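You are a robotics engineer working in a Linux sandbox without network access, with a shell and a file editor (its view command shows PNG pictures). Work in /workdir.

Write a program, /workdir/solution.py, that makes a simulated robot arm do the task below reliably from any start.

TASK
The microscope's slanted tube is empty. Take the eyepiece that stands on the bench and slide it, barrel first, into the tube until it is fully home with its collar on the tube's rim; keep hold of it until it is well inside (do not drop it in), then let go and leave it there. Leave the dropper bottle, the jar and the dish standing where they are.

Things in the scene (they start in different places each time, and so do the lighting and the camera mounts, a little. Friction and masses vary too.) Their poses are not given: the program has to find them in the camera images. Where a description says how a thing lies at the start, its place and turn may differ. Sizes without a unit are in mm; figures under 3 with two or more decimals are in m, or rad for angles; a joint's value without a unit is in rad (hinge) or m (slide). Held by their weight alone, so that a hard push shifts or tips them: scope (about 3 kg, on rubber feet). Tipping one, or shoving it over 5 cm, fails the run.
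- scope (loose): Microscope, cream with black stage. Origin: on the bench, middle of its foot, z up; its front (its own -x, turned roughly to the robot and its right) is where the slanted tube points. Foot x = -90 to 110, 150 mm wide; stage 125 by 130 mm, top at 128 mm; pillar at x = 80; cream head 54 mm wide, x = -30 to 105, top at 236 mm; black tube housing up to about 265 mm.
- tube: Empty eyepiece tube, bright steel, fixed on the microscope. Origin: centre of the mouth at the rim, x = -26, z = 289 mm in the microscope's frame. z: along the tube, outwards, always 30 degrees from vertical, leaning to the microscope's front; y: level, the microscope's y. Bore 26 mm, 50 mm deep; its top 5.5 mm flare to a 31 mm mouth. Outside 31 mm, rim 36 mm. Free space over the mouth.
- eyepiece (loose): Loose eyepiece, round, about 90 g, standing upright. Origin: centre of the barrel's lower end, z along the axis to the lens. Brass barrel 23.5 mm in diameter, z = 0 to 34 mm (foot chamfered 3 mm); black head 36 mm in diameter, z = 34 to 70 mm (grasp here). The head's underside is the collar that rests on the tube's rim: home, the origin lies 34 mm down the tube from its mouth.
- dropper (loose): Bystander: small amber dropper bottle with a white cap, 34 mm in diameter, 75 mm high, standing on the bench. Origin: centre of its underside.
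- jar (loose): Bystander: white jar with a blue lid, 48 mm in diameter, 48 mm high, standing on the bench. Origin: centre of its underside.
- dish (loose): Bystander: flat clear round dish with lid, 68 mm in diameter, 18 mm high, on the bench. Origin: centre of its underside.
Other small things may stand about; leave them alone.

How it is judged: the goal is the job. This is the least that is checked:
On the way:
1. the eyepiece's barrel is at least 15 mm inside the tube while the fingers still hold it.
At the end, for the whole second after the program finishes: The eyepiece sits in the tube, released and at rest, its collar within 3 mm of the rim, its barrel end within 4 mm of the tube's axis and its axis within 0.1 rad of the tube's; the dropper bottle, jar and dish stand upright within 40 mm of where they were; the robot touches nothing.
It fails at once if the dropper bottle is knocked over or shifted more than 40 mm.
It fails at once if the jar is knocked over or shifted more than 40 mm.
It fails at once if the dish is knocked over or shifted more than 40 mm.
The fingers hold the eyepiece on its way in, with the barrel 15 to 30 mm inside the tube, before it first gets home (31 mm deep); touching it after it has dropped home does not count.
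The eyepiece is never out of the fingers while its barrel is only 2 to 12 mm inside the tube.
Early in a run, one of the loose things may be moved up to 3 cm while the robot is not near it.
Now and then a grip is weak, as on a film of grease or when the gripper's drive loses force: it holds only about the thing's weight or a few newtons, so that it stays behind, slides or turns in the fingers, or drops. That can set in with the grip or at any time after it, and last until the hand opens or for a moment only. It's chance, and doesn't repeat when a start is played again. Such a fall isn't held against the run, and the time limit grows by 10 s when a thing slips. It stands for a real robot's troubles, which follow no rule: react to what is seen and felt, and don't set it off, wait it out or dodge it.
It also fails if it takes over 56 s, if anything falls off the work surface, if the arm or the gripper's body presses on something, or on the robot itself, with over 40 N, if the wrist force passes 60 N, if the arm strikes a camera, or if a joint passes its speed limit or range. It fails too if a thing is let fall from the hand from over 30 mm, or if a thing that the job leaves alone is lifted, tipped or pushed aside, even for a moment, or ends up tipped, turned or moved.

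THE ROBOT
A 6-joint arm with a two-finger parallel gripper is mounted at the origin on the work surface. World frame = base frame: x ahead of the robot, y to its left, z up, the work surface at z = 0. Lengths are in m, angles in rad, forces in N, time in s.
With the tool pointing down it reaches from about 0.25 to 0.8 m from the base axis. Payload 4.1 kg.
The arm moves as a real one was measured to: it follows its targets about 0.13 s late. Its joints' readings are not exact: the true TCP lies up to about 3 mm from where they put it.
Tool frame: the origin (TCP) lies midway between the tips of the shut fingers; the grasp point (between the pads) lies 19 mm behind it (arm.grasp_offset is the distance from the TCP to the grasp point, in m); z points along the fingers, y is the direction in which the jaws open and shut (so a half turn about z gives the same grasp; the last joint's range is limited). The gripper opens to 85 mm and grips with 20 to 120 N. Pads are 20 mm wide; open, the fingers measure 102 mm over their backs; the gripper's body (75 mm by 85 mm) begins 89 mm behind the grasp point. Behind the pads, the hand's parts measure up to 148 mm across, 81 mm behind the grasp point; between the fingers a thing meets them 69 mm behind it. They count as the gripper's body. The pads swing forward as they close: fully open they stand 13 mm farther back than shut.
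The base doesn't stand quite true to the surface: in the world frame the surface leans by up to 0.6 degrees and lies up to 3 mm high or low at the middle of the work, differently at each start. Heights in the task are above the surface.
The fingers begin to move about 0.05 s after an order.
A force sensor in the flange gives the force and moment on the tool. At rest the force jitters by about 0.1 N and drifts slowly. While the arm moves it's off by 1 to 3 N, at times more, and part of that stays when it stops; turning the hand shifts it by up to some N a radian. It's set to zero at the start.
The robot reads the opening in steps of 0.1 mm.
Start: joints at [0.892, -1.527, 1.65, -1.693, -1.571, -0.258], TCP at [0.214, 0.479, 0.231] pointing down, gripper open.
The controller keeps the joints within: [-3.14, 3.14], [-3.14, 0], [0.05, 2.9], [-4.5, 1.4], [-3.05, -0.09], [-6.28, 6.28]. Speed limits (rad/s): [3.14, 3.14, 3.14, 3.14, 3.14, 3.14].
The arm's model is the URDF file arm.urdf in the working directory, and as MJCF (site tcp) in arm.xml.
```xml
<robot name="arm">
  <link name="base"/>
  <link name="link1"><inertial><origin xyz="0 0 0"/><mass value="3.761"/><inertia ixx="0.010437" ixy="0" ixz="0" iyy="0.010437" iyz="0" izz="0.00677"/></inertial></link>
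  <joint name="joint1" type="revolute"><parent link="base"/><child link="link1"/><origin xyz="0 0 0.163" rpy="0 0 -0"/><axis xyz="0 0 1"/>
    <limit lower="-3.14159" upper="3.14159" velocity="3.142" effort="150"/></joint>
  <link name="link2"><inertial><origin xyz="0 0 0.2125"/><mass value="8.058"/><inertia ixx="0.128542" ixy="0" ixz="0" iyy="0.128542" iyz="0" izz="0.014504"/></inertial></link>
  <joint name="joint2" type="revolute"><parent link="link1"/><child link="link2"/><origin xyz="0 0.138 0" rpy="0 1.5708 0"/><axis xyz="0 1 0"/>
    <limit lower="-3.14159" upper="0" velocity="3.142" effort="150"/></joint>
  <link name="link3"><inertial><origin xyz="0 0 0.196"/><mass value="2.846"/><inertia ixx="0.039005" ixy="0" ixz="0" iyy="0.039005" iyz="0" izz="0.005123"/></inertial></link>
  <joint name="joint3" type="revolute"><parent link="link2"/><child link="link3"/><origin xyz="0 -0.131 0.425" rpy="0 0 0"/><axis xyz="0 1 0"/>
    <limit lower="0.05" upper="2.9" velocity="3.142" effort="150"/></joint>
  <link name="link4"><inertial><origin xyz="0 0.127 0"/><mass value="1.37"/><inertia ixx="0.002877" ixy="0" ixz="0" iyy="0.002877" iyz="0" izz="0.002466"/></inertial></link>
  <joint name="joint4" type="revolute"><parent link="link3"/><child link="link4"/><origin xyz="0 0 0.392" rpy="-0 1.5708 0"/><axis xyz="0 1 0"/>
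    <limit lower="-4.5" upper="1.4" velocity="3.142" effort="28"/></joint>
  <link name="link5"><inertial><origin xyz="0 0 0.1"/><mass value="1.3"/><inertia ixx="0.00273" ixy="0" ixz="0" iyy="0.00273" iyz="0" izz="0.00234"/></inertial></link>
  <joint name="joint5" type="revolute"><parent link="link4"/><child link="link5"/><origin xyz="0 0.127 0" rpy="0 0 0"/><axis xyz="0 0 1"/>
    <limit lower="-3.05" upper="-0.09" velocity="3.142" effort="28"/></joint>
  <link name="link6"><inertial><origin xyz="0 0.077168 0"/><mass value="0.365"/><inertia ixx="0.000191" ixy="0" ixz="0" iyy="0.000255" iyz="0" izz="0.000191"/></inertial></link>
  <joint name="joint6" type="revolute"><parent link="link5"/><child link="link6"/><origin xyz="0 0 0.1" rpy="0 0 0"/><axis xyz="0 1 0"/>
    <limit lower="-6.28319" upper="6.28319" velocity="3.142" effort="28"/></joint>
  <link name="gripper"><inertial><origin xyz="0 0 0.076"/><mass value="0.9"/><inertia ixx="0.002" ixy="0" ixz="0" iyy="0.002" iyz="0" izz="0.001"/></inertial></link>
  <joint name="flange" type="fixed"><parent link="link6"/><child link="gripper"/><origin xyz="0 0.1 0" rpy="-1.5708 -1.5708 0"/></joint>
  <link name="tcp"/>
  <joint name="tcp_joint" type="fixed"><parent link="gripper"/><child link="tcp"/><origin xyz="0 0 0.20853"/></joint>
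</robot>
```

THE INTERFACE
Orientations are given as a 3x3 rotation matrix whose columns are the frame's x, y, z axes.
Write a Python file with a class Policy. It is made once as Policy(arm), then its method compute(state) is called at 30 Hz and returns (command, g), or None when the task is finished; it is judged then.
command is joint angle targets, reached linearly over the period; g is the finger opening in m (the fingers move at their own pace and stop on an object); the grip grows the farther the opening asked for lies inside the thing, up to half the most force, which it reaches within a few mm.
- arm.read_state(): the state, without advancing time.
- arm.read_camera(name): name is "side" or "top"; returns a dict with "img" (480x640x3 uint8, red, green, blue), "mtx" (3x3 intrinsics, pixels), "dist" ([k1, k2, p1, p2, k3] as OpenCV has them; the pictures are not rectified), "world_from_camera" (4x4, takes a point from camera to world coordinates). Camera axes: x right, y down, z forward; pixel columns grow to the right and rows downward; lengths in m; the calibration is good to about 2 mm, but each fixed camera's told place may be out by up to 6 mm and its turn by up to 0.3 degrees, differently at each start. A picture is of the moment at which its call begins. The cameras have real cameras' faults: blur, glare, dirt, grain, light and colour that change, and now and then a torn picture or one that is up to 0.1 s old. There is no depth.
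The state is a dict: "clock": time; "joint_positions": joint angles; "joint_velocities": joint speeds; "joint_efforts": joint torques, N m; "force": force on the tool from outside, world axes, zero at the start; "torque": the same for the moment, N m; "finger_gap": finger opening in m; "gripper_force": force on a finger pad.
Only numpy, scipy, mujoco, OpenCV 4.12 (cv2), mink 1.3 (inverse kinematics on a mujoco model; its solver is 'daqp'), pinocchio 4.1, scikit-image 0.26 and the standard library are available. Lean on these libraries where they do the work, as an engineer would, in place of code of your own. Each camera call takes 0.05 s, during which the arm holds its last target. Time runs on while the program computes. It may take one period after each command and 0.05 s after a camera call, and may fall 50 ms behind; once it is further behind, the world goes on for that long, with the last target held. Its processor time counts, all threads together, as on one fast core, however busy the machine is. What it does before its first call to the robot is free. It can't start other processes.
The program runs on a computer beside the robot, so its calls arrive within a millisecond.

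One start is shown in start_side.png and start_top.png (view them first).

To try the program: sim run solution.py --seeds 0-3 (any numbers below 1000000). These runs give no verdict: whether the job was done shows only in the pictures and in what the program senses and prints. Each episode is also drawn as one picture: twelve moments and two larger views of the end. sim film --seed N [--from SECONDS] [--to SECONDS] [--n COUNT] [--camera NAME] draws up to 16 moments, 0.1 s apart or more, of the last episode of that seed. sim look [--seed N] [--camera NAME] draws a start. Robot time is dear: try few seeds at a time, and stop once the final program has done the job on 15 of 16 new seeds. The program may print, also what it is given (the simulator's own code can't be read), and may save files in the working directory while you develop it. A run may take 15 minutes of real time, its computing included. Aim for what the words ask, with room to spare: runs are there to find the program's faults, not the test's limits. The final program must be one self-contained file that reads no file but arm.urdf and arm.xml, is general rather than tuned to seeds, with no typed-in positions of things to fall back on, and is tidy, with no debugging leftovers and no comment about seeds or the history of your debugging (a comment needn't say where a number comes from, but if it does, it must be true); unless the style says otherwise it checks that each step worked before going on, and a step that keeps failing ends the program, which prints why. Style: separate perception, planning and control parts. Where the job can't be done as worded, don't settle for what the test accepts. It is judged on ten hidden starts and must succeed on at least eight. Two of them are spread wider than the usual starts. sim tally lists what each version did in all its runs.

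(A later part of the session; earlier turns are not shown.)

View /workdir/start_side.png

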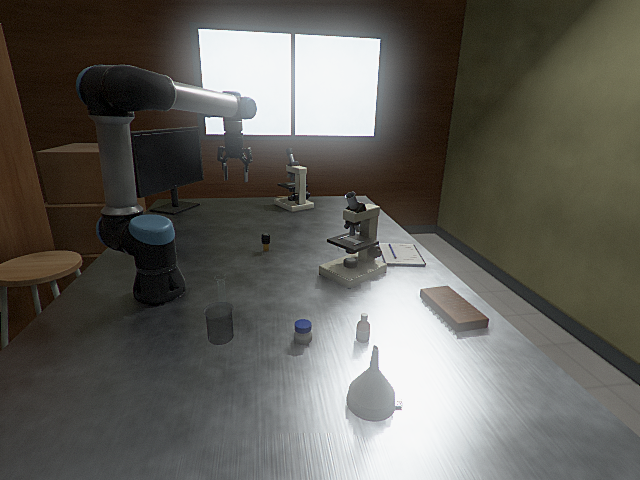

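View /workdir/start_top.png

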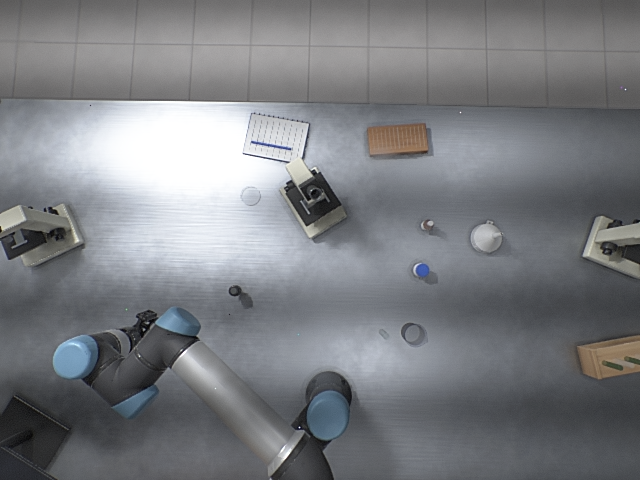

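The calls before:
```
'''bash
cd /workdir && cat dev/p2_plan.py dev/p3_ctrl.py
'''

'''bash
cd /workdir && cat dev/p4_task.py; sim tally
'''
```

```text


# --------------------------------------------------------------------------------------
# Planning
# --------------------------------------------------------------------------------------

class Kinematics:
    """The arm's kinematics, and a collision model of the arm and what stands around it."""

    ARM, HAND, OBSTACLE = 1, 2, 4           # collision classes
    SIGHT = 0.06                            # clearances are measured up to this
    LINKS = [("link1", (0, 0, -0.12), (0, 0, 0.02), 0.065),
             ("link2", (0, -0.1, 0), (0, 0.02, 0), 0.062),
             ("link2", (0, 0, 0), (0, 0, 0.425), 0.055),
             ("link3", (0, 0.01, 0), (0, 0.14, 0), 0.06),
             ("link3", (0, 0, 0), (0, 0, 0.392), 0.042),
             ("link4", (0, -0.025, 0), (0, 0.127, 0), 0.043),
             ("link5", (0, 0, -0.025), (0, 0, 0.12), 0.045),
             ("link6", (0, -0.025, 0), (0, 0.1, 0), 0.043),
             ("gripper", (0, 0, 0), (0, 0, 0.066), 0.046)]
    WRIST = slice(5, 7)                     # which of the links these are
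    ELBOW_UP = np.array([0.0, -1.5, 1.7, -1.8, -np.pi / 2, 0.0])

    def __init__(self):
        spec = mujoco.MjSpec.from_file("arm.xml")
        capsule = mujoco.mjtGeom.mjGEOM_CAPSULE
        for body, a, b, radius in self.LINKS:
            spec.body(body).add_geom(type=capsule, fromto=a + b, size=(radius, 0, 0),
                                     contype=self.HAND if body == "gripper" else self.ARM,
                                     conaffinity=self.HAND if body in ("link1", "link2", "link3") else 0)
        for side in (-1, 1):
            spec.body("gripper").add_geom(type=capsule, size=(0.02, 0, 0), contype=self.HAND, conaffinity=0,
                                          fromto=(0, side * 0.02, 0.08, 0, side * 0.054, 0.11))
            finger = spec.body("gripper").add_body(name=f"finger{side}")
            finger.add_geom(type=capsule, size=(0.015, 0, 0), contype=self.HAND, conaffinity=0,
                            fromto=(0, side * 0.016, -0.085, 0, side * 0.012, -0.052))
            for x in (-0.005, 0.005):
                finger.add_geom(type=capsule, size=(0.0055, 0, 0), contype=self.HAND, conaffinity=0,
                                fromto=(x, side * 0.0045, -0.045, x, side * 0.0045, -0.005))
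        spec.body("gripper").add_body(name="load").add_geom(
            name="load", type=capsule, size=(0.018, 0, 0), fromto=(0, 0, 0.014, 0, 0, 0.056),
            contype=self.HAND, conaffinity=0)
        obstacle = dict(contype=0, conaffinity=self.ARM | self.HAND)
        scope = spec.worldbody.add_body(name="scope", mocap=True, pos=(0, 0, -2))
        for k, solid in enumerate(SCOPE):
            spec.add_mesh(name=f"scope{k}", uservert=solid.corners.ravel())
            scope.add_geom(type=mujoco.mjtGeom.mjGEOM_MESH, meshname=f"scope{k}", **obstacle)
        for (name, (radius, height)), k in itertools.product(BYSTANDERS.items(), range(LOOKALIKES)):
            spec.worldbody.add_body(name=f"{name}{k}", mocap=True, pos=(0, 0, -2)).add_geom(
                type=mujoco.mjtGeom.mjGEOM_CYLINDER, size=(radius, height / 2, 0),
                pos=(0, 0, height / 2), **obstacle)
        for geom in spec.geoms:
            geom.margin = self.SIGHT if geom.contype else 0
        spec.option.disableflags |= mujoco.mjtDisableBit.mjDSBL_MIDPHASE
        self.model = spec.compile()
        self.model.body_sameframe[:] = 0
        self.data = mujoco.MjData(self.model)
        self.tcp_height = self.model.site("tcp").pos[2]
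        self.arm_geoms = np.array([g for g in np.flatnonzero(self.model.geom_contype)
                                   if g != self.model.geom("load").id])
        self.configuration = mink.Configuration(mujoco.MjModel.from_xml_path("arm.xml"))
        self.task = mink.FrameTask("tcp", "site", position_cost=1.0, orientation_cost=0.3,
                                   lm_damping=0.05)
        self.limits = [mink.ConfigurationLimit(self.configuration.model)]
        self.set_load(None)

    def tool(self, q):
        self.configuration.update(q)
        return self.configuration.get_transform_frame_to_world("tcp", "site").as_matrix()

    def solve(self, tool, q):
        """Joint angles near q that put the tool at a pose, or None."""
        self.configuration.update(q)
        self.task.set_target(mink.SE3.from_matrix(tool))
        for _ in range(40):
            if np.linalg.norm(self.task.compute_error(self.configuration)) < 2e-5:
                return self.configuration.q
            step = mink.solve_ik(self.configuration, [self.task], 1.0, "daqp", 1e-8,
                                 limits=self.limits)
            self.configuration.integrate_inplace(step / max(1, np.abs(step).max() / 0.6), 1.0)
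        return None

    def solve_afar(self, tool, roll):
        """Elbow-up joint angles for a pose, with the last joint within half a turn of roll."""
        q = self.ELBOW_UP.copy()
        q[0] = np.arctan2(tool[1, 3], tool[0, 3]) - 0.3
        x_axis = self.tool(q)[:3, :3].T @ tool[:3, 0]
        q[5] = np.arctan2(x_axis[1], x_axis[0])
        q = self.solve(tool, q)
        if q is not None:
            q[5] -= 2 * np.pi * np.rint((q[5] - roll) / (2 * np.pi))
            q[5] -= 2 * np.pi * np.trunc(q[5] / 6.0)
        return q

    def set_obstacles(self, scope, bystanders):
        places = {f"{name}{k}": pose((*place, 0))
                  for name, spots in bystanders.items() for k, place in enumerate(spots)}
        places["scope"] = scope
        self.data.mocap_pos[:] = -2 * UP
        for name, T in places.items():
            index = self.model.body(name).mocapid[0]
            self.data.mocap_pos[index] = T[:3, 3]
            self.data.mocap_quat[index] = Rotation.from_matrix(T[:3, :3]).as_quat(scalar_first=True)

    def set_load(self, in_hand):
        """Put the eyepiece in the model's hand, or with None take it out."""
        self.model.geom("load").contype = 0 if in_hand is None else self.HAND
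        if in_hand is not None:
            body = self.model.body("load")
            body.pos = in_hand[:3, 3] + self.tcp_height * UP
            body.quat = Rotation.from_matrix(in_hand[:3, :3]).as_quat(scalar_first=True)

    @staticmethod
    def pad_setback(gap):
        return 0.013 * (gap / 0.085) ** 2

    def _place(self, q, gap):
        for side in (-1, 1):
            self.model.body(f"finger{side}").pos = (0, side * gap / 2,
                                                    self.tcp_height - self.pad_setback(gap))
        self.data.qpos[:] = q
        mujoco.mj_kinematics(self.model, self.data)

    def clearance(self, q, gap):
        self._place(q, gap)
        mujoco.mj_collision(self.model, self.data)
        return self.data.contact.dist.min(initial=self.SIGHT)

    def capsules(self, q, gap):
        """The arm's shape as capsules: their ends and their radii."""
        self._place(q, gap)
        g = self.arm_geoms
        half = self.data.geom_xmat[g][:, 2::3] * self.model.geom_size[g, 1:2]
        centre = self.data.geom_xpos[g]
        return np.stack([centre - half, centre + half], 1), self.model.geom_size[g, 0]


def ease(count):
    """Minimum-jerk progress from 0 (left out) to 1."""
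    t = np.arange(1, count + 1) / count
    return t ** 3 * (10 - 15 * t + 6 * t * t)


def blend(a, b, share):
    """The pose part of the way from a to b."""
    turn = Rotation.from_matrix(b[:3, :3] @ a[:3, :3].T).as_rotvec()
    T = pose(rotvec=share * turn) @ a
    T[:3, 3] = a[:3, 3] + share * (b[:3, 3] - a[:3, 3])
    return T


class Planner:
    """Chooses where the hand goes and how it gets there."""

    JOINT_SPEED = np.array([1.4, 1.4, 1.4, 1.8, 1.8, 2.2])
    JOINT_ACCELERATION = np.array([3.5, 3.5, 3.5, 5.0, 5.0, 7.0])
    TRAVEL_HEIGHT = 0.22    # of the fingertips, to pass over things that are not modelled
    APPROACH = 0.055        # length of the straight move on to the eyepiece
    STANDOFF = 0.028        # of the barrel's end from the tube's mouth, for the last look
    LEAST_BEND = 0.45       # of the elbow, where there is a choice
    COMPASS = np.array([heading(angle) for angle in np.radians(np.arange(0, 360, 45))])

    def __init__(self, kinematics, perception):
        self.kin = kinematics
        self.perception = perception
        self.estimate = perception.estimate

    def update_obstacles(self):
        self.kin.set_obstacles(self.estimate.scope(), self.perception.bystanders)

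    def route(self, start, goal, gap):
        """Joint targets, one per period, along the quickest arch that clears the obstacles."""
        if goal is None:
            raise StepFailed("the hand's next pose is out of reach")
        kin = self.kin
        ends = [(q, kin.tool(q), kin.clearance(q, gap)) for q in (start, goal)]

        def is_clear(q, room):
            tip, floor = kin.tool(q)[:3, 3], self.TRAVEL_HEIGHT
            # Close to either end, the route need be no clearer or higher than that end is.
            for _, T, end_room in ends:
                room = min(room, end_room - 0.005 + 0.2 * max(np.linalg.norm(tip - T[:3, 3]) - 0.04, 0))
                floor = min(floor, T[2, 3] - 0.006 + max(np.linalg.norm(tip[:2] - T[:2, 3]) - 0.06, 0))
            return tip[2] >= floor and kin.clearance(q, gap) >= room

        arches = [[start, goal]]
        for height in np.arange(0.2, 0.66, 0.05):
            a, b = (self._lifted(q, T, height) for q, T, _ in ends)
            arches += [[start, a, b, goal], [start, a, a, b, b, goal],
                       [start, a, a, a, a, b, b, b, b, goal]]
        paths = sorted(map(self._timed, arches), key=len)
        # The widest margin allows for a thing having been moved since it was seen.
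        for room, path in itertools.product((0.048, 0.025, 0.01), paths):
            if all(is_clear(q, room) for q in path[::2]):
                return path
        raise StepFailed("there is no clear route for the arm")

    def _lifted(self, q, tool, height):
        """Joint angles that lift the tool to a height, drawn in towards the base if need be."""
        if height > tool[2, 3]:
            inwards = -unit(tool[:3, 3] * (1, 1, 0))
            for distance in (0, 0.05, 0.1, 0.17, 0.25):
                lifted = self.kin.solve(pose((height - tool[2, 3]) * UP + distance * inwards) @ tool, q)
                if lifted is not None and lifted[2] > self.LEAST_BEND:
                    return lifted
        return q

    def _timed(self, knots):
        """Targets along a Bezier curve, slowed until speeds and accelerations are in bounds."""
        curve = BPoly(np.array(knots)[:, None], [0, 1])
        s = np.linspace(0, 1, 200)
        pace = np.linalg.norm(curve(s, 1) / self.JOINT_SPEED, axis=1)
        run = np.r_[0, np.cumsum(pace[1:] + 0.3 * pace.mean() + 1e-9)]

        def targets(count):
            return curve(np.interp(ease(count) * run[-1], run, s))

        speed = np.abs(np.diff(targets(40), axis=0)) * 40 / self.JOINT_SPEED
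        acceleration = np.abs(np.diff(targets(40), 2, axis=0)) * 40 ** 2 / self.JOINT_ACCELERATION
        return targets(int(max(speed.max(), np.sqrt(acceleration.max()), 0.3) / PERIOD) + 1)

    def line(self, start, tool, speed):
        """Joint targets that move the tool straight to a pose at about a mean speed."""
        first = self.kin.tool(start)
        distance = np.linalg.norm(tool[:3, 3] - first[:3, 3])
        angle = Rotation.from_matrix(first[:3, :3].T @ tool[:3, :3]).magnitude()
        seconds = max(distance / speed, 1.9 * np.sqrt(distance), 1.2 * angle, np.sqrt(angle), 0.25)
        path = [start]
        for share in ease(int(seconds / PERIOD) + 1):
            path.append(self.kin.solve(blend(first, tool, share), path[-1]))
            if path[-1] is None:
                raise StepFailed("a straight move leaves the arm's reach")
        if np.abs(np.diff(path, axis=0)).max() > 2.6 * PERIOD:
            raise StepFailed("a straight move would turn a joint too fast")
        return path[1:]

    def hop(self, start, tool, gap):
        """Joint targets to a pose: straight if it is close by and the way is clear."""
        kin, here = self.kin, self.kin.tool(start)
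        if np.linalg.norm(tool[:3, 3] - here[:3, 3]) < 0.08 and tool[:3, 2] @ here[:3, 2] > 0.65:
            with suppress(StepFailed):
                path = self.line(start, tool, 0.1)
                room = [kin.clearance(q, gap) for q in path]
                if min(room) >= min(0.01, room[-1]):
                    return path
        return self.route(start, kin.solve_afar(tool, start[5]), gap)

    def _least_roll(self, tool, q):
        """Of the two equal grasps, half a turn apart, the one nearer to q: (pose, joints)."""
        goal = self.kin.solve_afar(tool, q[5])
        if goal is not None and abs(goal[5] - q[5]) > np.pi / 2:
            goal[5] -= np.pi * np.sign(goal[5] - q[5])
            tool = tool @ pose(rotvec=np.pi * UP)
        return tool, goal

    def _crowding(self, q, gap):
        """How much unidentified clutter lies under the low parts of the wrist and hand."""
        ends, radii = self.kin.capsules(q, gap)
        first = self.kin.WRIST.start
        centres, radii = ends[first:].reshape(-1, 3), np.repeat(radii[first:], 2)
        lowness = np.clip(1 - (centres[:, 2] - radii) / self.TRAVEL_HEIGHT, 0, 1) ** 2
        clutter = self.perception.clutter
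        clutter = clutter[np.linalg.norm(clutter - centres[-1, :2], axis=1) < 0.45]
        under = np.linalg.norm(clutter[:, None] - centres[:, :2], axis=2) < radii + 0.012
        return (under * lowness).max(1).sum()

    def _grasp_choices(self):
        """Tool poses on the eyepiece's head, each with how much it is preferred."""
        eyepiece, offset = self.estimate.loose(), self.estimate.grasp_offset
        axis = eyepiece[:3, 2]
        if self.estimate.rest is LYING:
            for lean in (0.75, 0.55, 0.35, 0.18):
                z = -np.sin(lean) * axis - np.cos(lean) * UP
                point = transform(eyepiece, 0.054 * UP) + 0.007 * UP
                yield frame(point + offset * z, z, np.cross(UP, axis)), 0.04 * lean
            return
        for angle, lean in itertools.product(np.radians(np.arange(0, 180, 15)), (0, -0.25, 0.25)):
            jaws = heading(angle)
            z = -np.cos(lean) * axis + np.sin(lean) * np.cross(axis, jaws)
            # The jaws centre the eyepiece best along y, where the cameras place it worst.
            yield (frame(transform(eyepiece, GRIP_HEIGHT * UP) + offset * z, z, jaws),
                   0.005 * abs(jaws[1]) - 0.04 * abs(lean))

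    def grasp(self, q):
        """The tool pose and the opening for taking the eyepiece with most room."""
        kin = self.kin
        options = []
        for tool, preference in self._grasp_choices():
            tool, goal = self._least_roll(tool, q)
            if goal is None:
                continue
            approach = [goal] + [kin.solve(pose(rise * UP) @ tool, goal) for rise in (0.04, 0.09)]
            if any(step is None for step in approach):
                continue
            for opening in (0.074, 0.058):
                room = min(kin.clearance(step, opening) for step in approach)
                merit = (min(room, 0.02) + 0.4 * min(room, 0.045) + preference + 0.7 * opening
                         - 0.00005 * self._crowding(goal, opening) - 0.001 * abs(goal[5] - q[5]))
                if room > 0.003:
                    options.append((merit, tool, opening))
        if not options:
            raise StepFailed("the hand has no room to reach the eyepiece")
        return max(options, key=lambda option: option[0])[1:]

    def lookout(self, grasp, opening, q, close):
        """Joint angles with the fingers over the eyepiece and the arm not hiding it.

        The closer the hand, the less time the eyepiece has to move before it is gripped.
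        """
        perception, top = self.perception, self.perception.background["top"]
        head = transform(self.estimate.loose(), 0.055 * UP)
        neighbours = [(*place, 0.05) for name in ("dropper", "jar")
                      for place in perception.bystanders[name] if np.linalg.norm(place - head[:2]) < 0.13]
        sights = [(head + 0.023 * self.COMPASS, 2.0), (np.array([head, *neighbours]), 0.3),
                  (head + 0.05 * self.COMPASS, 0.3 if close else 2.0)]
        upright = frame((*head[:2], 0), -UP, grasp[:3, 1])
        # Each stance: distance to one side, height of the lowest fingertip corner, lean.
        stances = [(0.07, 0.15, 0.45), (0.12, 0.23, 0.3), (0.2, 0.28, 0.2)]
        if close:
            stances += [(0, 0.092, 0.3), (0.01, 0.092, 0.5), (0.03, 0.092, 0.5), (0.05, 0.11, 0.5)]
        corners = np.array(list(itertools.product((-0.01, 0.01), (-0.046, 0.046),
                                                  [-self.kin.pad_setback(opening)])))
        options = []
        for (away, height, lean), direction in itertools.product(stances, self.COMPASS):
            tool = pose(rotvec=lean * np.cross(UP, direction)) @ upright
            offset = away * direction + (height - (corners @ tool[2, :3]).min()) * UP
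            tool[:3, 3] = upright[:3, 3] + offset
            goal = self.kin.solve_afar(tool, q[5])
            if goal is None or goal[2] < self.LEAST_BEND or self.kin.clearance(goal, opening) < 0.036:
                continue
            capsules = self.kin.capsules(goal, opening)
            merit = (sum(weight * perception.share_in_sight(top, points, capsules)
                         for points, weight in sights)
                     - 8 * np.linalg.norm(offset) * (1 if close else 0.3) - 0.1 * lean
                     - 0.02 * np.abs(goal - q).sum() - 0.002 * self._crowding(goal, opening))
            options.append((merit, goal))
        if not options:
            raise StepFailed("there is no place from which to look at the eyepiece")
        return max(options, key=lambda option: option[0])[1]

    def _hold_at(self, eyepiece, q):
        """Joint angles that hold the eyepiece at a pose, or at that pose turned half round."""
        options = []
        for spin in (0, np.pi):
            T = eyepiece @ pose(rotvec=spin * UP)
            goal = self.kin.solve_afar(T @ np.linalg.inv(self.estimate.in_hand()), q[5])
            if goal is not None:
                options.append((np.abs(goal - q).sum(), T, goal))
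        return [option[1:] for option in sorted(options, key=lambda option: option[0])]

    def showings(self, q):
        """Joint angles that show the held barrel to both cameras beside the tube, best first."""
        est, perception = self.estimate, self.perception
        top = perception.background["top"]
        mouth = est.tube()[:3, 3]
        scope = transform(est.scope(), np.vstack([s.corners.mean(0) for s in SCOPE]))
        side = 1 if self.kin.tool(q)[1, 3] > mouth[1] else -1
        axis = (-np.sin(1.1), 0, np.cos(1.1))
        options = []
        for x, y, z in itertools.product((0.53, 0.61), (0.15, 0.21, 0.27), (0.22, 0.27)):
            tip = np.array([x, mouth[1] + side * y, z])
            for T, goal in self._hold_at(frame(tip, axis, (0, 1, 0)), q):
                if self.kin.clearance(goal, HEAD_DIAMETER) < 0.045:
                    continue
                barrel = transform(T, np.outer((0, 0.015, 0.03), UP))
                capsules = self.kin.capsules(goal, HEAD_DIAMETER)
                merit = (perception.share_in_sight(top, scope, capsules)
                         - 1.5 * np.linalg.norm(tip - mouth) - 0.03 * np.abs(goal - q).sum()
                         - 0.02 * self._crowding(goal, HEAD_DIAMETER))
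                for view in perception.background.values():
                    merit += 2 * perception.share_in_sight(view, barrel, capsules)
                    merit -= 2 * hidden(barrel, est.camera(view), [(SCOPE, est.scope())]).mean()
                    merit -= perception.busyness(view, barrel[1])
                options.append((merit, tip, goal))
        if not options:
            raise StepFailed("there is no place to show the eyepiece to the cameras")
        options.sort(key=lambda option: -option[0])
        _, first, best = options[0]
        return [best] + [goal for _, tip, goal in options
                         if np.linalg.norm((tip - first)[:2]) > 0.07 and abs(goal[5] - best[5]) < 1][:1]

    def set_down(self, q):
        """The tool pose that stands the held eyepiece on a bare part of the bench."""
        est, kin, perception = self.estimate, self.kin, self.perception
        here = kin.tool(q)
        spots = np.array([(*est.x[est.LOOSE][:2], 0), *itertools.product(
            np.arange(0.38, 0.66, 0.04), np.arange(-0.4, 0.41, 0.04), [0])])
        taken = np.vstack([np.repeat(place[None], 5, 0) for places in perception.bystanders.values()
                           for place in places] + [perception.clutter])
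        bare = KDTree(taken).query(spots[:, :2], k=[5], distance_upper_bound=0.09)[0].ravel()
        in_sight = ~hidden(spots + 0.035 * UP, est.camera(perception.background["side"]),
                           [(SCOPE, est.scope())])
        off_scope = np.abs(transform(np.linalg.inv(est.scope()), spots)[:, :2]).max(1) > 0.18
        promise = 8 * np.minimum(bare, 0.09) + 0.15 * in_sight + off_scope
        if est.rest is STANDING:
            promise[0] = promise.max() + 0.1    # the place where it stood is known to be free
        promise -= np.linalg.norm(spots - here[:3, 3], axis=1)
        options = []
        for k, jaws in itertools.product(np.argsort(-promise)[:12], [here[:3, 1], *self.COMPASS]):
            tool = est.bench() @ frame(spots[k], UP, jaws) @ np.linalg.inv(est.in_hand())
            goal = kin.solve_afar(tool, q[5])
            if goal is None or kin.clearance(goal, 0.07) < 0.015:
                continue
            wrist_height = kin.capsules(goal, 0.07)[0][kin.WRIST, :, 2].min()
            if wrist_height > 0.08:
                options.append((promise[k] + 8 * min(wrist_height, 0.25) + 0.15 * abs(jaws[1])
                                - 0.05 * np.abs(goal - q).sum() - 0.006 * self._crowding(goal, 0.07), tool))
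        if not options:
            raise StepFailed("there is no room to stand the eyepiece on the bench")
        return max(options, key=lambda option: option[0])[1]

    def entry(self, q):
        """The eyepiece's spin about the tube's axis, and joint angles outside the mouth."""
        tube = self.estimate.tube()
        outside = frame(transform(tube, self.STANDOFF * UP), tube[:3, 2], (0, 1, 0))
        for T, goal in self._hold_at(outside, q):
            if self.kin.clearance(goal, HEAD_DIAMETER) > 0.012:
                return Rotation.from_matrix(tube[:3, :3].T @ T[:3, :3]).as_rotvec()[2], goal
        raise StepFailed("the arm cannot line the eyepiece up with the tube")

    def in_tube(self, spin, depth, offset=(0, 0)):
        """The tool pose that has the barrel's end `depth` down the tube."""
        est = self.estimate
        return est.tube() @ pose((*offset, -depth), spin * UP) @ np.linalg.inv(est.in_hand())


# --------------------------------------------------------------------------------------
# Control
# --------------------------------------------------------------------------------------

class Controller:
    """Motions, written as generators that yield one command per period."""

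    SQUEEZE = 0.024                 # opening asked for while holding the head
    HEAD_READING = (0.029, 0.039)   # opening read with the head between the pads
    FIRM = 40.0                     # least pad force of a sound grip, N

    def __init__(self, arm, kinematics):
        self.arm = arm
        self.kin = kinematics
        self.state = None
        self.target = None
        self.velocity = np.zeros(6)
        self.opening = 0.085
        self.holding = False
        self.weak_for = 0.0

    def observe(self, state):
        self.state = state
        if self.target is None:
            self.target = np.array(state["joint_positions"])

    @property
    def gap(self):
        return self.state["finger_gap"]

    @property
    def wrench(self):
        return np.array([self.state["force"], self.state["torque"]])

    def tool(self):
        return self.kin.tool(self.state["joint_positions"])

    def step(self, q):
        if q is None:
            raise StepFailed("the hand's next pose is out of reach")
        self.velocity, self.target = q - self.target, q
        yield q, self.opening
        weak = self.holding and self.state["gripper_force"] < self.FIRM
        self.weak_for = self.weak_for + PERIOD if weak else 0.0
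        if self.holding and self.gap < self.HEAD_READING[0]:
            self.holding = False
            raise GripLost("the eyepiece slipped out of the fingers")

    def wait(self, seconds):
        for _ in range(round(seconds / PERIOD)):
            yield from self.step(self.target)

    def brake(self):
        velocity = self.velocity
        for share in (0.8, 0.6, 0.4, 0.2, 0):
            yield from self.step(self.target + share * velocity)

    def settle(self):
        """Wait until the arm has stood still for as long as a picture can be old."""
        for _ in range(20):
            yield from self.step(self.target)
            if np.abs(self.state["joint_velocities"]).max() < 0.01:
                break
        yield from self.wait(0.1)

    def follow(self, path, force_limit, need_firm_grip=False):
        """Run through joint targets. The sensor's zero wanders, so only a quick rise is a touch."""
        recent = deque(maxlen=8)
        for q in path:
            recent.append(self.wrench[0])
            yield from self.step(q)
            if np.linalg.norm(self.wrench[0] - recent[0]) > force_limit:
                self.velocity = np.zeros(6)
                self.target = np.array(self.state["joint_positions"])
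                raise StepFailed("the hand ran into something")
            if need_firm_grip:
                self.require_firm_grip()

    def require_firm_grip(self):
        if self.weak_for > 0.3:
            raise StepFailed("the grip has gone weak")

    def look(self):
        yield from self.settle()
        capsules = self.kin.capsules(self.state["joint_positions"], self.gap)
        shots = [[self.arm.read_camera(name) for name in CAMERAS] for _ in range(3)]
        return [View(name, series, capsules) for name, series in zip(CAMERAS, zip(*shots))]

    def move_fingers(self, opening, speed):
        count = int(abs(opening - self.opening) / (speed * PERIOD)) + 1
        for value in np.linspace(self.opening, opening, count + 1)[1:]:
            self.opening = float(value)
            yield from self.step(self.target)

    def grip(self):
        """Close on the head; True if the grip is firm."""
        yield from self.move_fingers(self.SQUEEZE, 0.055)
        yield from self.wait(0.2)
        if not self.HEAD_READING[0] < self.gap < self.HEAD_READING[1]:
            raise StepFailed("the fingers did not close on the eyepiece's head")
        self.holding = self.state["gripper_force"] > self.FIRM
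        return self.holding

    def release(self, opening):
        self.holding = False
        self.opening = max(self.opening, min(self.gap - 0.003, opening))
        if self.opening < 0.042:
            yield from self.move_fingers(0.042, 0.04)
        yield from self.move_fingers(opening, 0.12)
        yield from self.wait(0.15)

    def feel_along(self, tool_at, axes, start, expected, limit, give_way):
        """Advance along -z of `axes` until something stops the load, pressing with a few N.

        tool_at(depth, offset) is the tool pose for a depth and a sideways offset. The advance
        slows near the depths in `expected` and ends at `limit` in any case. With give_way the
        hand yields to sideways forces. Returns whether it was stopped, the depth and the offset.
        """
        push, lever = 6.0, self.kin.tcp_height + 0.025
        yield from self.settle()
        zero = 0
        for _ in range(4):
            yield from self.step(self.target)
            zero += self.wrench / 4
        place, track = np.array([0.0, 0.0, start]), deque(maxlen=15)
        for _ in range(round(12 / PERIOD)):
            force, moment = (self.wrench - zero) @ axes
            # The moment about the flange tells the sideways force with far less noise.
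            sideways = np.array([-moment[1], moment[0]]) / lever * give_way
            load = np.linalg.norm(sideways)
            track.append(place.copy())
            if force[2] > push / 2 and len(track) == track.maxlen and np.ptp(track, axis=0).max() < 3e-4:
                return True, place[2], place[:2]
            if place[2] > limit:
                break
            if load > 0.4:
                place[:2] += sideways / load * min(0.001 * (load - 0.4), 0.005) * PERIOD
            if force[2] > 3.0 or load > 1.5:
                speed = max(0.0005 * (push - force[2] - 0.5 * load), -0.004)
            else:
                speed = 0.008 if np.abs(place[2] - np.array(expected)).min() < 0.0065 else 0.018
            place[2] += speed * PERIOD
            yield from self.step(self.kin.solve(tool_at(place[2], place[:2]), self.target))
        return False, place[2], place[:2]
```

```text


# --------------------------------------------------------------------------------------
# Task
# --------------------------------------------------------------------------------------

class Policy:
    ATTEMPTS = 5
    LAST_START = 48.0       # no new attempt begins after this many seconds
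    HOME_TOLERANCE = 0.005  # of a felt or seen depth that still means "collar on the rim"

    def __init__(self, arm):
        self.kin = Kinematics()
        self.perception = Perception(arm.grasp_offset)
        self.estimate = self.perception.estimate
        self.planner = Planner(self.kin, self.perception)
        self.control = Controller(arm, self.kin)
        self.touched = False        # until it is touched, the eyepiece stands upright
        self.parks = []             # arm poses that leave the bench in sight
        self.script = self.run()

    def compute(self, state):
        self.control.observe(state)
        return next(self.script, None)

    def report(self, message):
        print(f"{self.control.state['clock']:5.1f} s: {message}")

    def run(self):
        start = self.control.target
        self.parks = [start, np.r_[-np.pi / 2, start[1:]]]
        for attempt in range(self.ATTEMPTS):
            try:
                if attempt:
                    yield from self.free_the_hand()
                yield from self.take_eyepiece()
                yield from self.calibrate()
                yield from self.insert()
                return
            except StepFailed as failure:
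                reason = str(failure)
                self.report(f"attempt {attempt + 1} failed: {reason}")
            except TaskFailed as failure:
                reason = str(failure)
                break
            if self.control.state["clock"] > self.LAST_START:
                break
        self.report(f"giving up: {reason}")

    # Moves

    def _width(self):
        """The opening to plan with; also tells the collision model what the hand holds."""
        control = self.control
        self.kin.set_load(self.estimate.in_hand() if control.holding else None)
        return max(control.gap, control.opening)

    def travel(self, goal, need_firm_grip=False):
        path = self.planner.route(self.control.target, goal, self._width())
        yield from self.control.follow(path, 25.0, need_firm_grip)

    def hop(self, tool):
        yield from self.control.follow(self.planner.hop(self.control.target, tool, self._width()), 25.0)

    def straight(self, tool, speed, force_limit=20.0, need_firm_grip=False):
        path = self.planner.line(self.control.target, tool, speed)
        yield from self.control.follow(path, force_limit, need_firm_grip)

    def shift(self, offset, need_firm_grip=False):
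        tool = pose(offset) @ self.kin.tool(self.control.target)
        yield from self.straight(tool, 0.1, need_firm_grip=need_firm_grip)

    # Taking the eyepiece

    def survey(self, near=None):
        """Look over the bench; True if the eyepiece is found."""
        perception = self.perception
        views = yield from self.control.look()
        found = perception.survey(views, near, self.touched)
        self.planner.update_obstacles()
        return found

    def search(self):
        """Find the eyepiece anywhere on the bench, moving the arm aside if it must."""
        if (yield from self.survey()):
            return
        for park in sorted(self.parks, key=lambda q: abs(q[0] - self.control.target[0])):
            yield from self.travel(park)
            if (yield from self.survey()):
                return
        raise TaskFailed("the eyepiece cannot be seen anywhere on the bench")

    def approach(self):
        """Bring the hand over the eyepiece and make sure from there that it is still in place."""
        control, planner, est = self.control, self.planner, self.estimate
        close = est.rest is STANDING
        for _ in range(5):
            place = est.x[est.LOOSE][:2].copy()
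            self.kin.set_load(None)
            grasp, control.opening = planner.grasp(control.target)
            yield from self.travel(planner.lookout(grasp, control.opening, control.target, close))
            if not (yield from self.survey(near=place)):
                if not close:
                    raise StepFailed("the eyepiece is not where it was seen")
                close = False
            elif np.linalg.norm(est.x[est.LOOSE][:2] - place) > 0.008:
                self.report("the eyepiece has moved")
            else:
                return
        raise StepFailed("the eyepiece does not keep still")

    def pick(self):
        control, planner = self.control, self.planner
        yield from self.approach()
        grasp, opening = planner.grasp(control.target)
        control.opening = opening
        yield from self.hop(pose(planner.APPROACH * UP) @ grasp)
        self.touched = True
        yield from self.straight(grasp, 0.045, 8.0)
        yield from control.settle()
        for _ in range(3):
            if (yield from control.grip()):
                break
            self.report("the grip is weak; taking it afresh")
            yield from control.release(min(opening, 0.06))
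        else:
            raise StepFailed("the fingers do not grip firmly")
        self.perception.note_grasp(control.tool())
        self.report(f"gripped the eyepiece at ({grasp[0, 3]:.3f}, {grasp[1, 3]:.3f})")
        yield from self.shift(planner.APPROACH * UP, need_firm_grip=True)

    def take_eyepiece(self):
        yield from self.search()
        yield from self.pick()
        if self.estimate.rest is LYING:
            self.report("the eyepiece had fallen over; standing it up")
            yield from self.set_down()
            yield from self.pick()
        if self.estimate.rest is LYING:
            raise StepFailed("the eyepiece does not stay upright")

    def set_down(self):
        """Stand the held eyepiece on the bench and lift the open hand off it."""
        control, est = self.control, self.estimate
        hover = 0.025
        for _ in range(3):
            self.kin.set_load(est.in_hand())
            tool = self.planner.set_down(control.target)
            spot = tool @ est.in_hand()
            yield from self.hop(pose(hover * UP) @ tool)
            views = yield from control.look()
            slipped, _ = self.measure_grip(views)
            if not slipped:
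                break
        tool = spot @ np.linalg.inv(est.in_hand())
        yield from self.straight(pose(0.8 * hover * UP) @ tool, 0.03, 8.0)
        yield from control.feel_along(lambda depth, _: pose(-depth * UP) @ tool, np.eye(3),
                                      -0.8 * hover, [0.0], 0.008, give_way=False)
        yield from control.release(0.07)
        self.perception.expect_eyepiece((*spot[:2, 3], 0), STANDING)
        yield from self.shift(self.planner.APPROACH * UP)

    def free_the_hand(self):
        """After a failure: stop, and end up with the hand open and clear of everything."""
        control = self.control
        try:
            yield from control.brake()
            if control.holding:
                yield from self.set_down()
                return
        except GripLost:
            yield from control.brake()
        yield from control.release(max(control.opening, 0.06))
        if self.kin.tool(control.target)[2, 3] < 0.12:
            yield from self.shift(0.08 * UP)

    # Putting it into the tube

    def measure_grip(self, views):
        """Returns whether the eyepiece has slipped in the fingers, and how well it is seen."""
        control = self.control
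        slipped, support = self.perception.measure_grip(views, control.tool())
        if not support and control.state["gripper_force"] < 0.3:
            control.holding = False
            raise GripLost("the eyepiece is neither seen nor felt in the fingers")
        if slipped:
            self.report("the eyepiece has slipped in the fingers")
        self.kin.set_load(self.estimate.in_hand())
        return slipped, support

    def require_usable_grip(self):
        across, _, along, pitch = self.estimate.x[Estimate.GRIP]
        if abs(across) > 0.012 or not -0.010 < along < 0.016 or abs(pitch) > 0.4:
            raise StepFailed("the eyepiece sits badly in the fingers")

    def calibrate(self):
        """Show the held eyepiece to both cameras next to the microscope, and fit both."""
        self.kin.set_load(self.estimate.in_hand())
        for goal in self.planner.showings(self.control.target):
            yield from self.travel(goal, need_firm_grip=True)
            views = yield from self.control.look()
            _, support = self.measure_grip(views)
            self.perception.find_scope(views)
            self.planner.update_obstacles()
            self.require_usable_grip()
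            if min(support, default=0) > 0.45:
                break
        self.control.require_firm_grip()

    def line_up(self):
        """Hold the eyepiece just outside the mouth until it is seen to keep still there."""
        for _ in range(3):
            spin, goal = self.planner.entry(self.control.target)
            yield from self.travel(goal)
            top, side = yield from self.control.look()
            slipped, _ = self.measure_grip([side])
            self.require_usable_grip()
            if not self.perception.scope_in_place([top, side]):
                self.report("the microscope has shifted")
                self.perception.find_scope([top, side])
                self.planner.update_obstacles()
            elif not slipped:
                return spin
        raise StepFailed("the eyepiece cannot be kept lined up with the tube")

    def seen_depth(self):
        _, side = yield from self.control.look()
        return self.perception.depth_in_tube(side)

    def is_home(self, depth):
        return depth is not None and depth > BARREL_LENGTH - self.HOME_TOLERANCE

    def slide_in(self, spin, aim):
        """One try, aimed off the tube's estimated axis; True if the collar reaches the rim."""
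        planner, start = self.planner, -0.006

        def tool_at(depth, offset):
            return planner.in_tube(spin, depth, aim + offset)

        yield from self.straight(tool_at(start, 0), 0.04, 10.0)
        stopped, depth, offset = yield from self.control.feel_along(
            tool_at, self.estimate.tube()[:3, :3], start, [0.002, BARREL_LENGTH],
            BARREL_LENGTH + self.HOME_TOLERANCE, give_way=True)
        self.report(f"slid in {1000 * depth:.1f} mm, giving way {1000 * np.linalg.norm(offset):.1f} mm, "
                    + ("up to a stop" if stopped else "without feeling a stop"))
        if stopped and self.is_home(depth):
            return True
        if depth > 0.012 and self.is_home((yield from self.seen_depth())):
            return True
        yield from self.straight(tool_at(-planner.STANDOFF, offset), 0.04, 30.0)
        return False

    def insert(self):
        """Slide the eyepiece home, let go, draw back and check that it has stayed."""
        control, est = self.control, self.estimate
        # Misses are likeliest along the side camera's line of sight, so retries step that way.
        eye = est.camera(self.perception.background["side"])[:3, 3]
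        blind = unit(transform(np.linalg.inv(est.tube()), eye)[:2])
        try:
            for step in (0, 0, 0.006, -0.006):
                spin = yield from self.line_up()
                if (yield from self.slide_in(spin, step * blind)):
                    break
            else:
                raise StepFailed("the barrel does not go into the tube")
        except GripLost as loss:
            self.report(f"{loss} before it was home")
            yield from control.brake()
        held_to_the_end = control.holding
        yield from control.release(0.06)
        yield from self.shift(0.085 * est.tube()[:3, 2])
        depth = yield from self.seen_depth()
        if self.is_home(depth):
            self.report(f"done: the eyepiece is seen home in the tube, {1000 * depth:.0f} mm deep")
        elif not held_to_the_end:
            raise StepFailed("the eyepiece has fallen")
        elif depth is None:
            self.report("done: the eyepiece went home, but cannot be made out in the picture")
        else:
            raise TaskFailed(f"the released eyepiece is only {1000 * depth:.0f} mm deep")
versions 1-2: 44 runs
version 3, devsol.py: 2 runs, on seeds 0,2; peak wrist force 18 N, highest fall 0 mm, largest shift of a thing to be left alone 0 mm
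version 4, devsol.py: 4 runs, on seeds 3,8-9,11; peak wrist force 11 N, highest fall 0 mm, largest shift of a thing to be left alone 0 mm
version 5, devdrop.py: 3 runs, on seeds 12-14; peak wrist force 43 N, highest fall 91 mm, largest shift of a thing to be left alone 0 mm
version 6, devsol.py: 4 runs, on seeds 1,6-7,14; peak wrist force 10 N, highest fall 0 mm, largest shift of a thing to be left alone 0 mm
version 7, devaim.py: 2 runs, on seeds 4,12; peak wrist force 9 N, highest fall 0 mm, largest shift of a thing to be left alone 0 mm
version 8, devslide.py: 2 runs, on seeds 5,13; peak wrist force 10 N, highest fall 0 mm, largest shift of a thing to be left alone 0 mm
version 9, devslide.py: 2 runs, on seeds 5,13; peak wrist force 10 N, highest fall 52 mm, largest shift of a thing to be left alone 0 mm
version 10, devsol.py: 4 runs, on seeds 103,113,128,130; peak wrist force 12 N, highest fall 0 mm, largest shift of a thing to be left alone 0 mm
version 11, devsol.py: 1 runs, on seeds 128; peak wrist force 12 N, highest fall 0 mm, largest shift of a thing to be left alone 0 mm
version 12, devdrop.py: 3 runs, on seeds 12,14,117; peak wrist force 13 N, highest fall 96 mm, largest shift of a thing to be left alone 0 mm
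version 13, devdrop.py: 2 runs, on seeds 109,117; peak wrist force 11 N, highest fall 95 mm, largest shift of a thing to be left alone 0 mm
version 14, devslide.py: 2 runs, on seeds 106,128; peak wrist force 10 N, highest fall 0 mm, largest shift of a thing to be left alone 0 mm
The program as it stands hasn't run.
```

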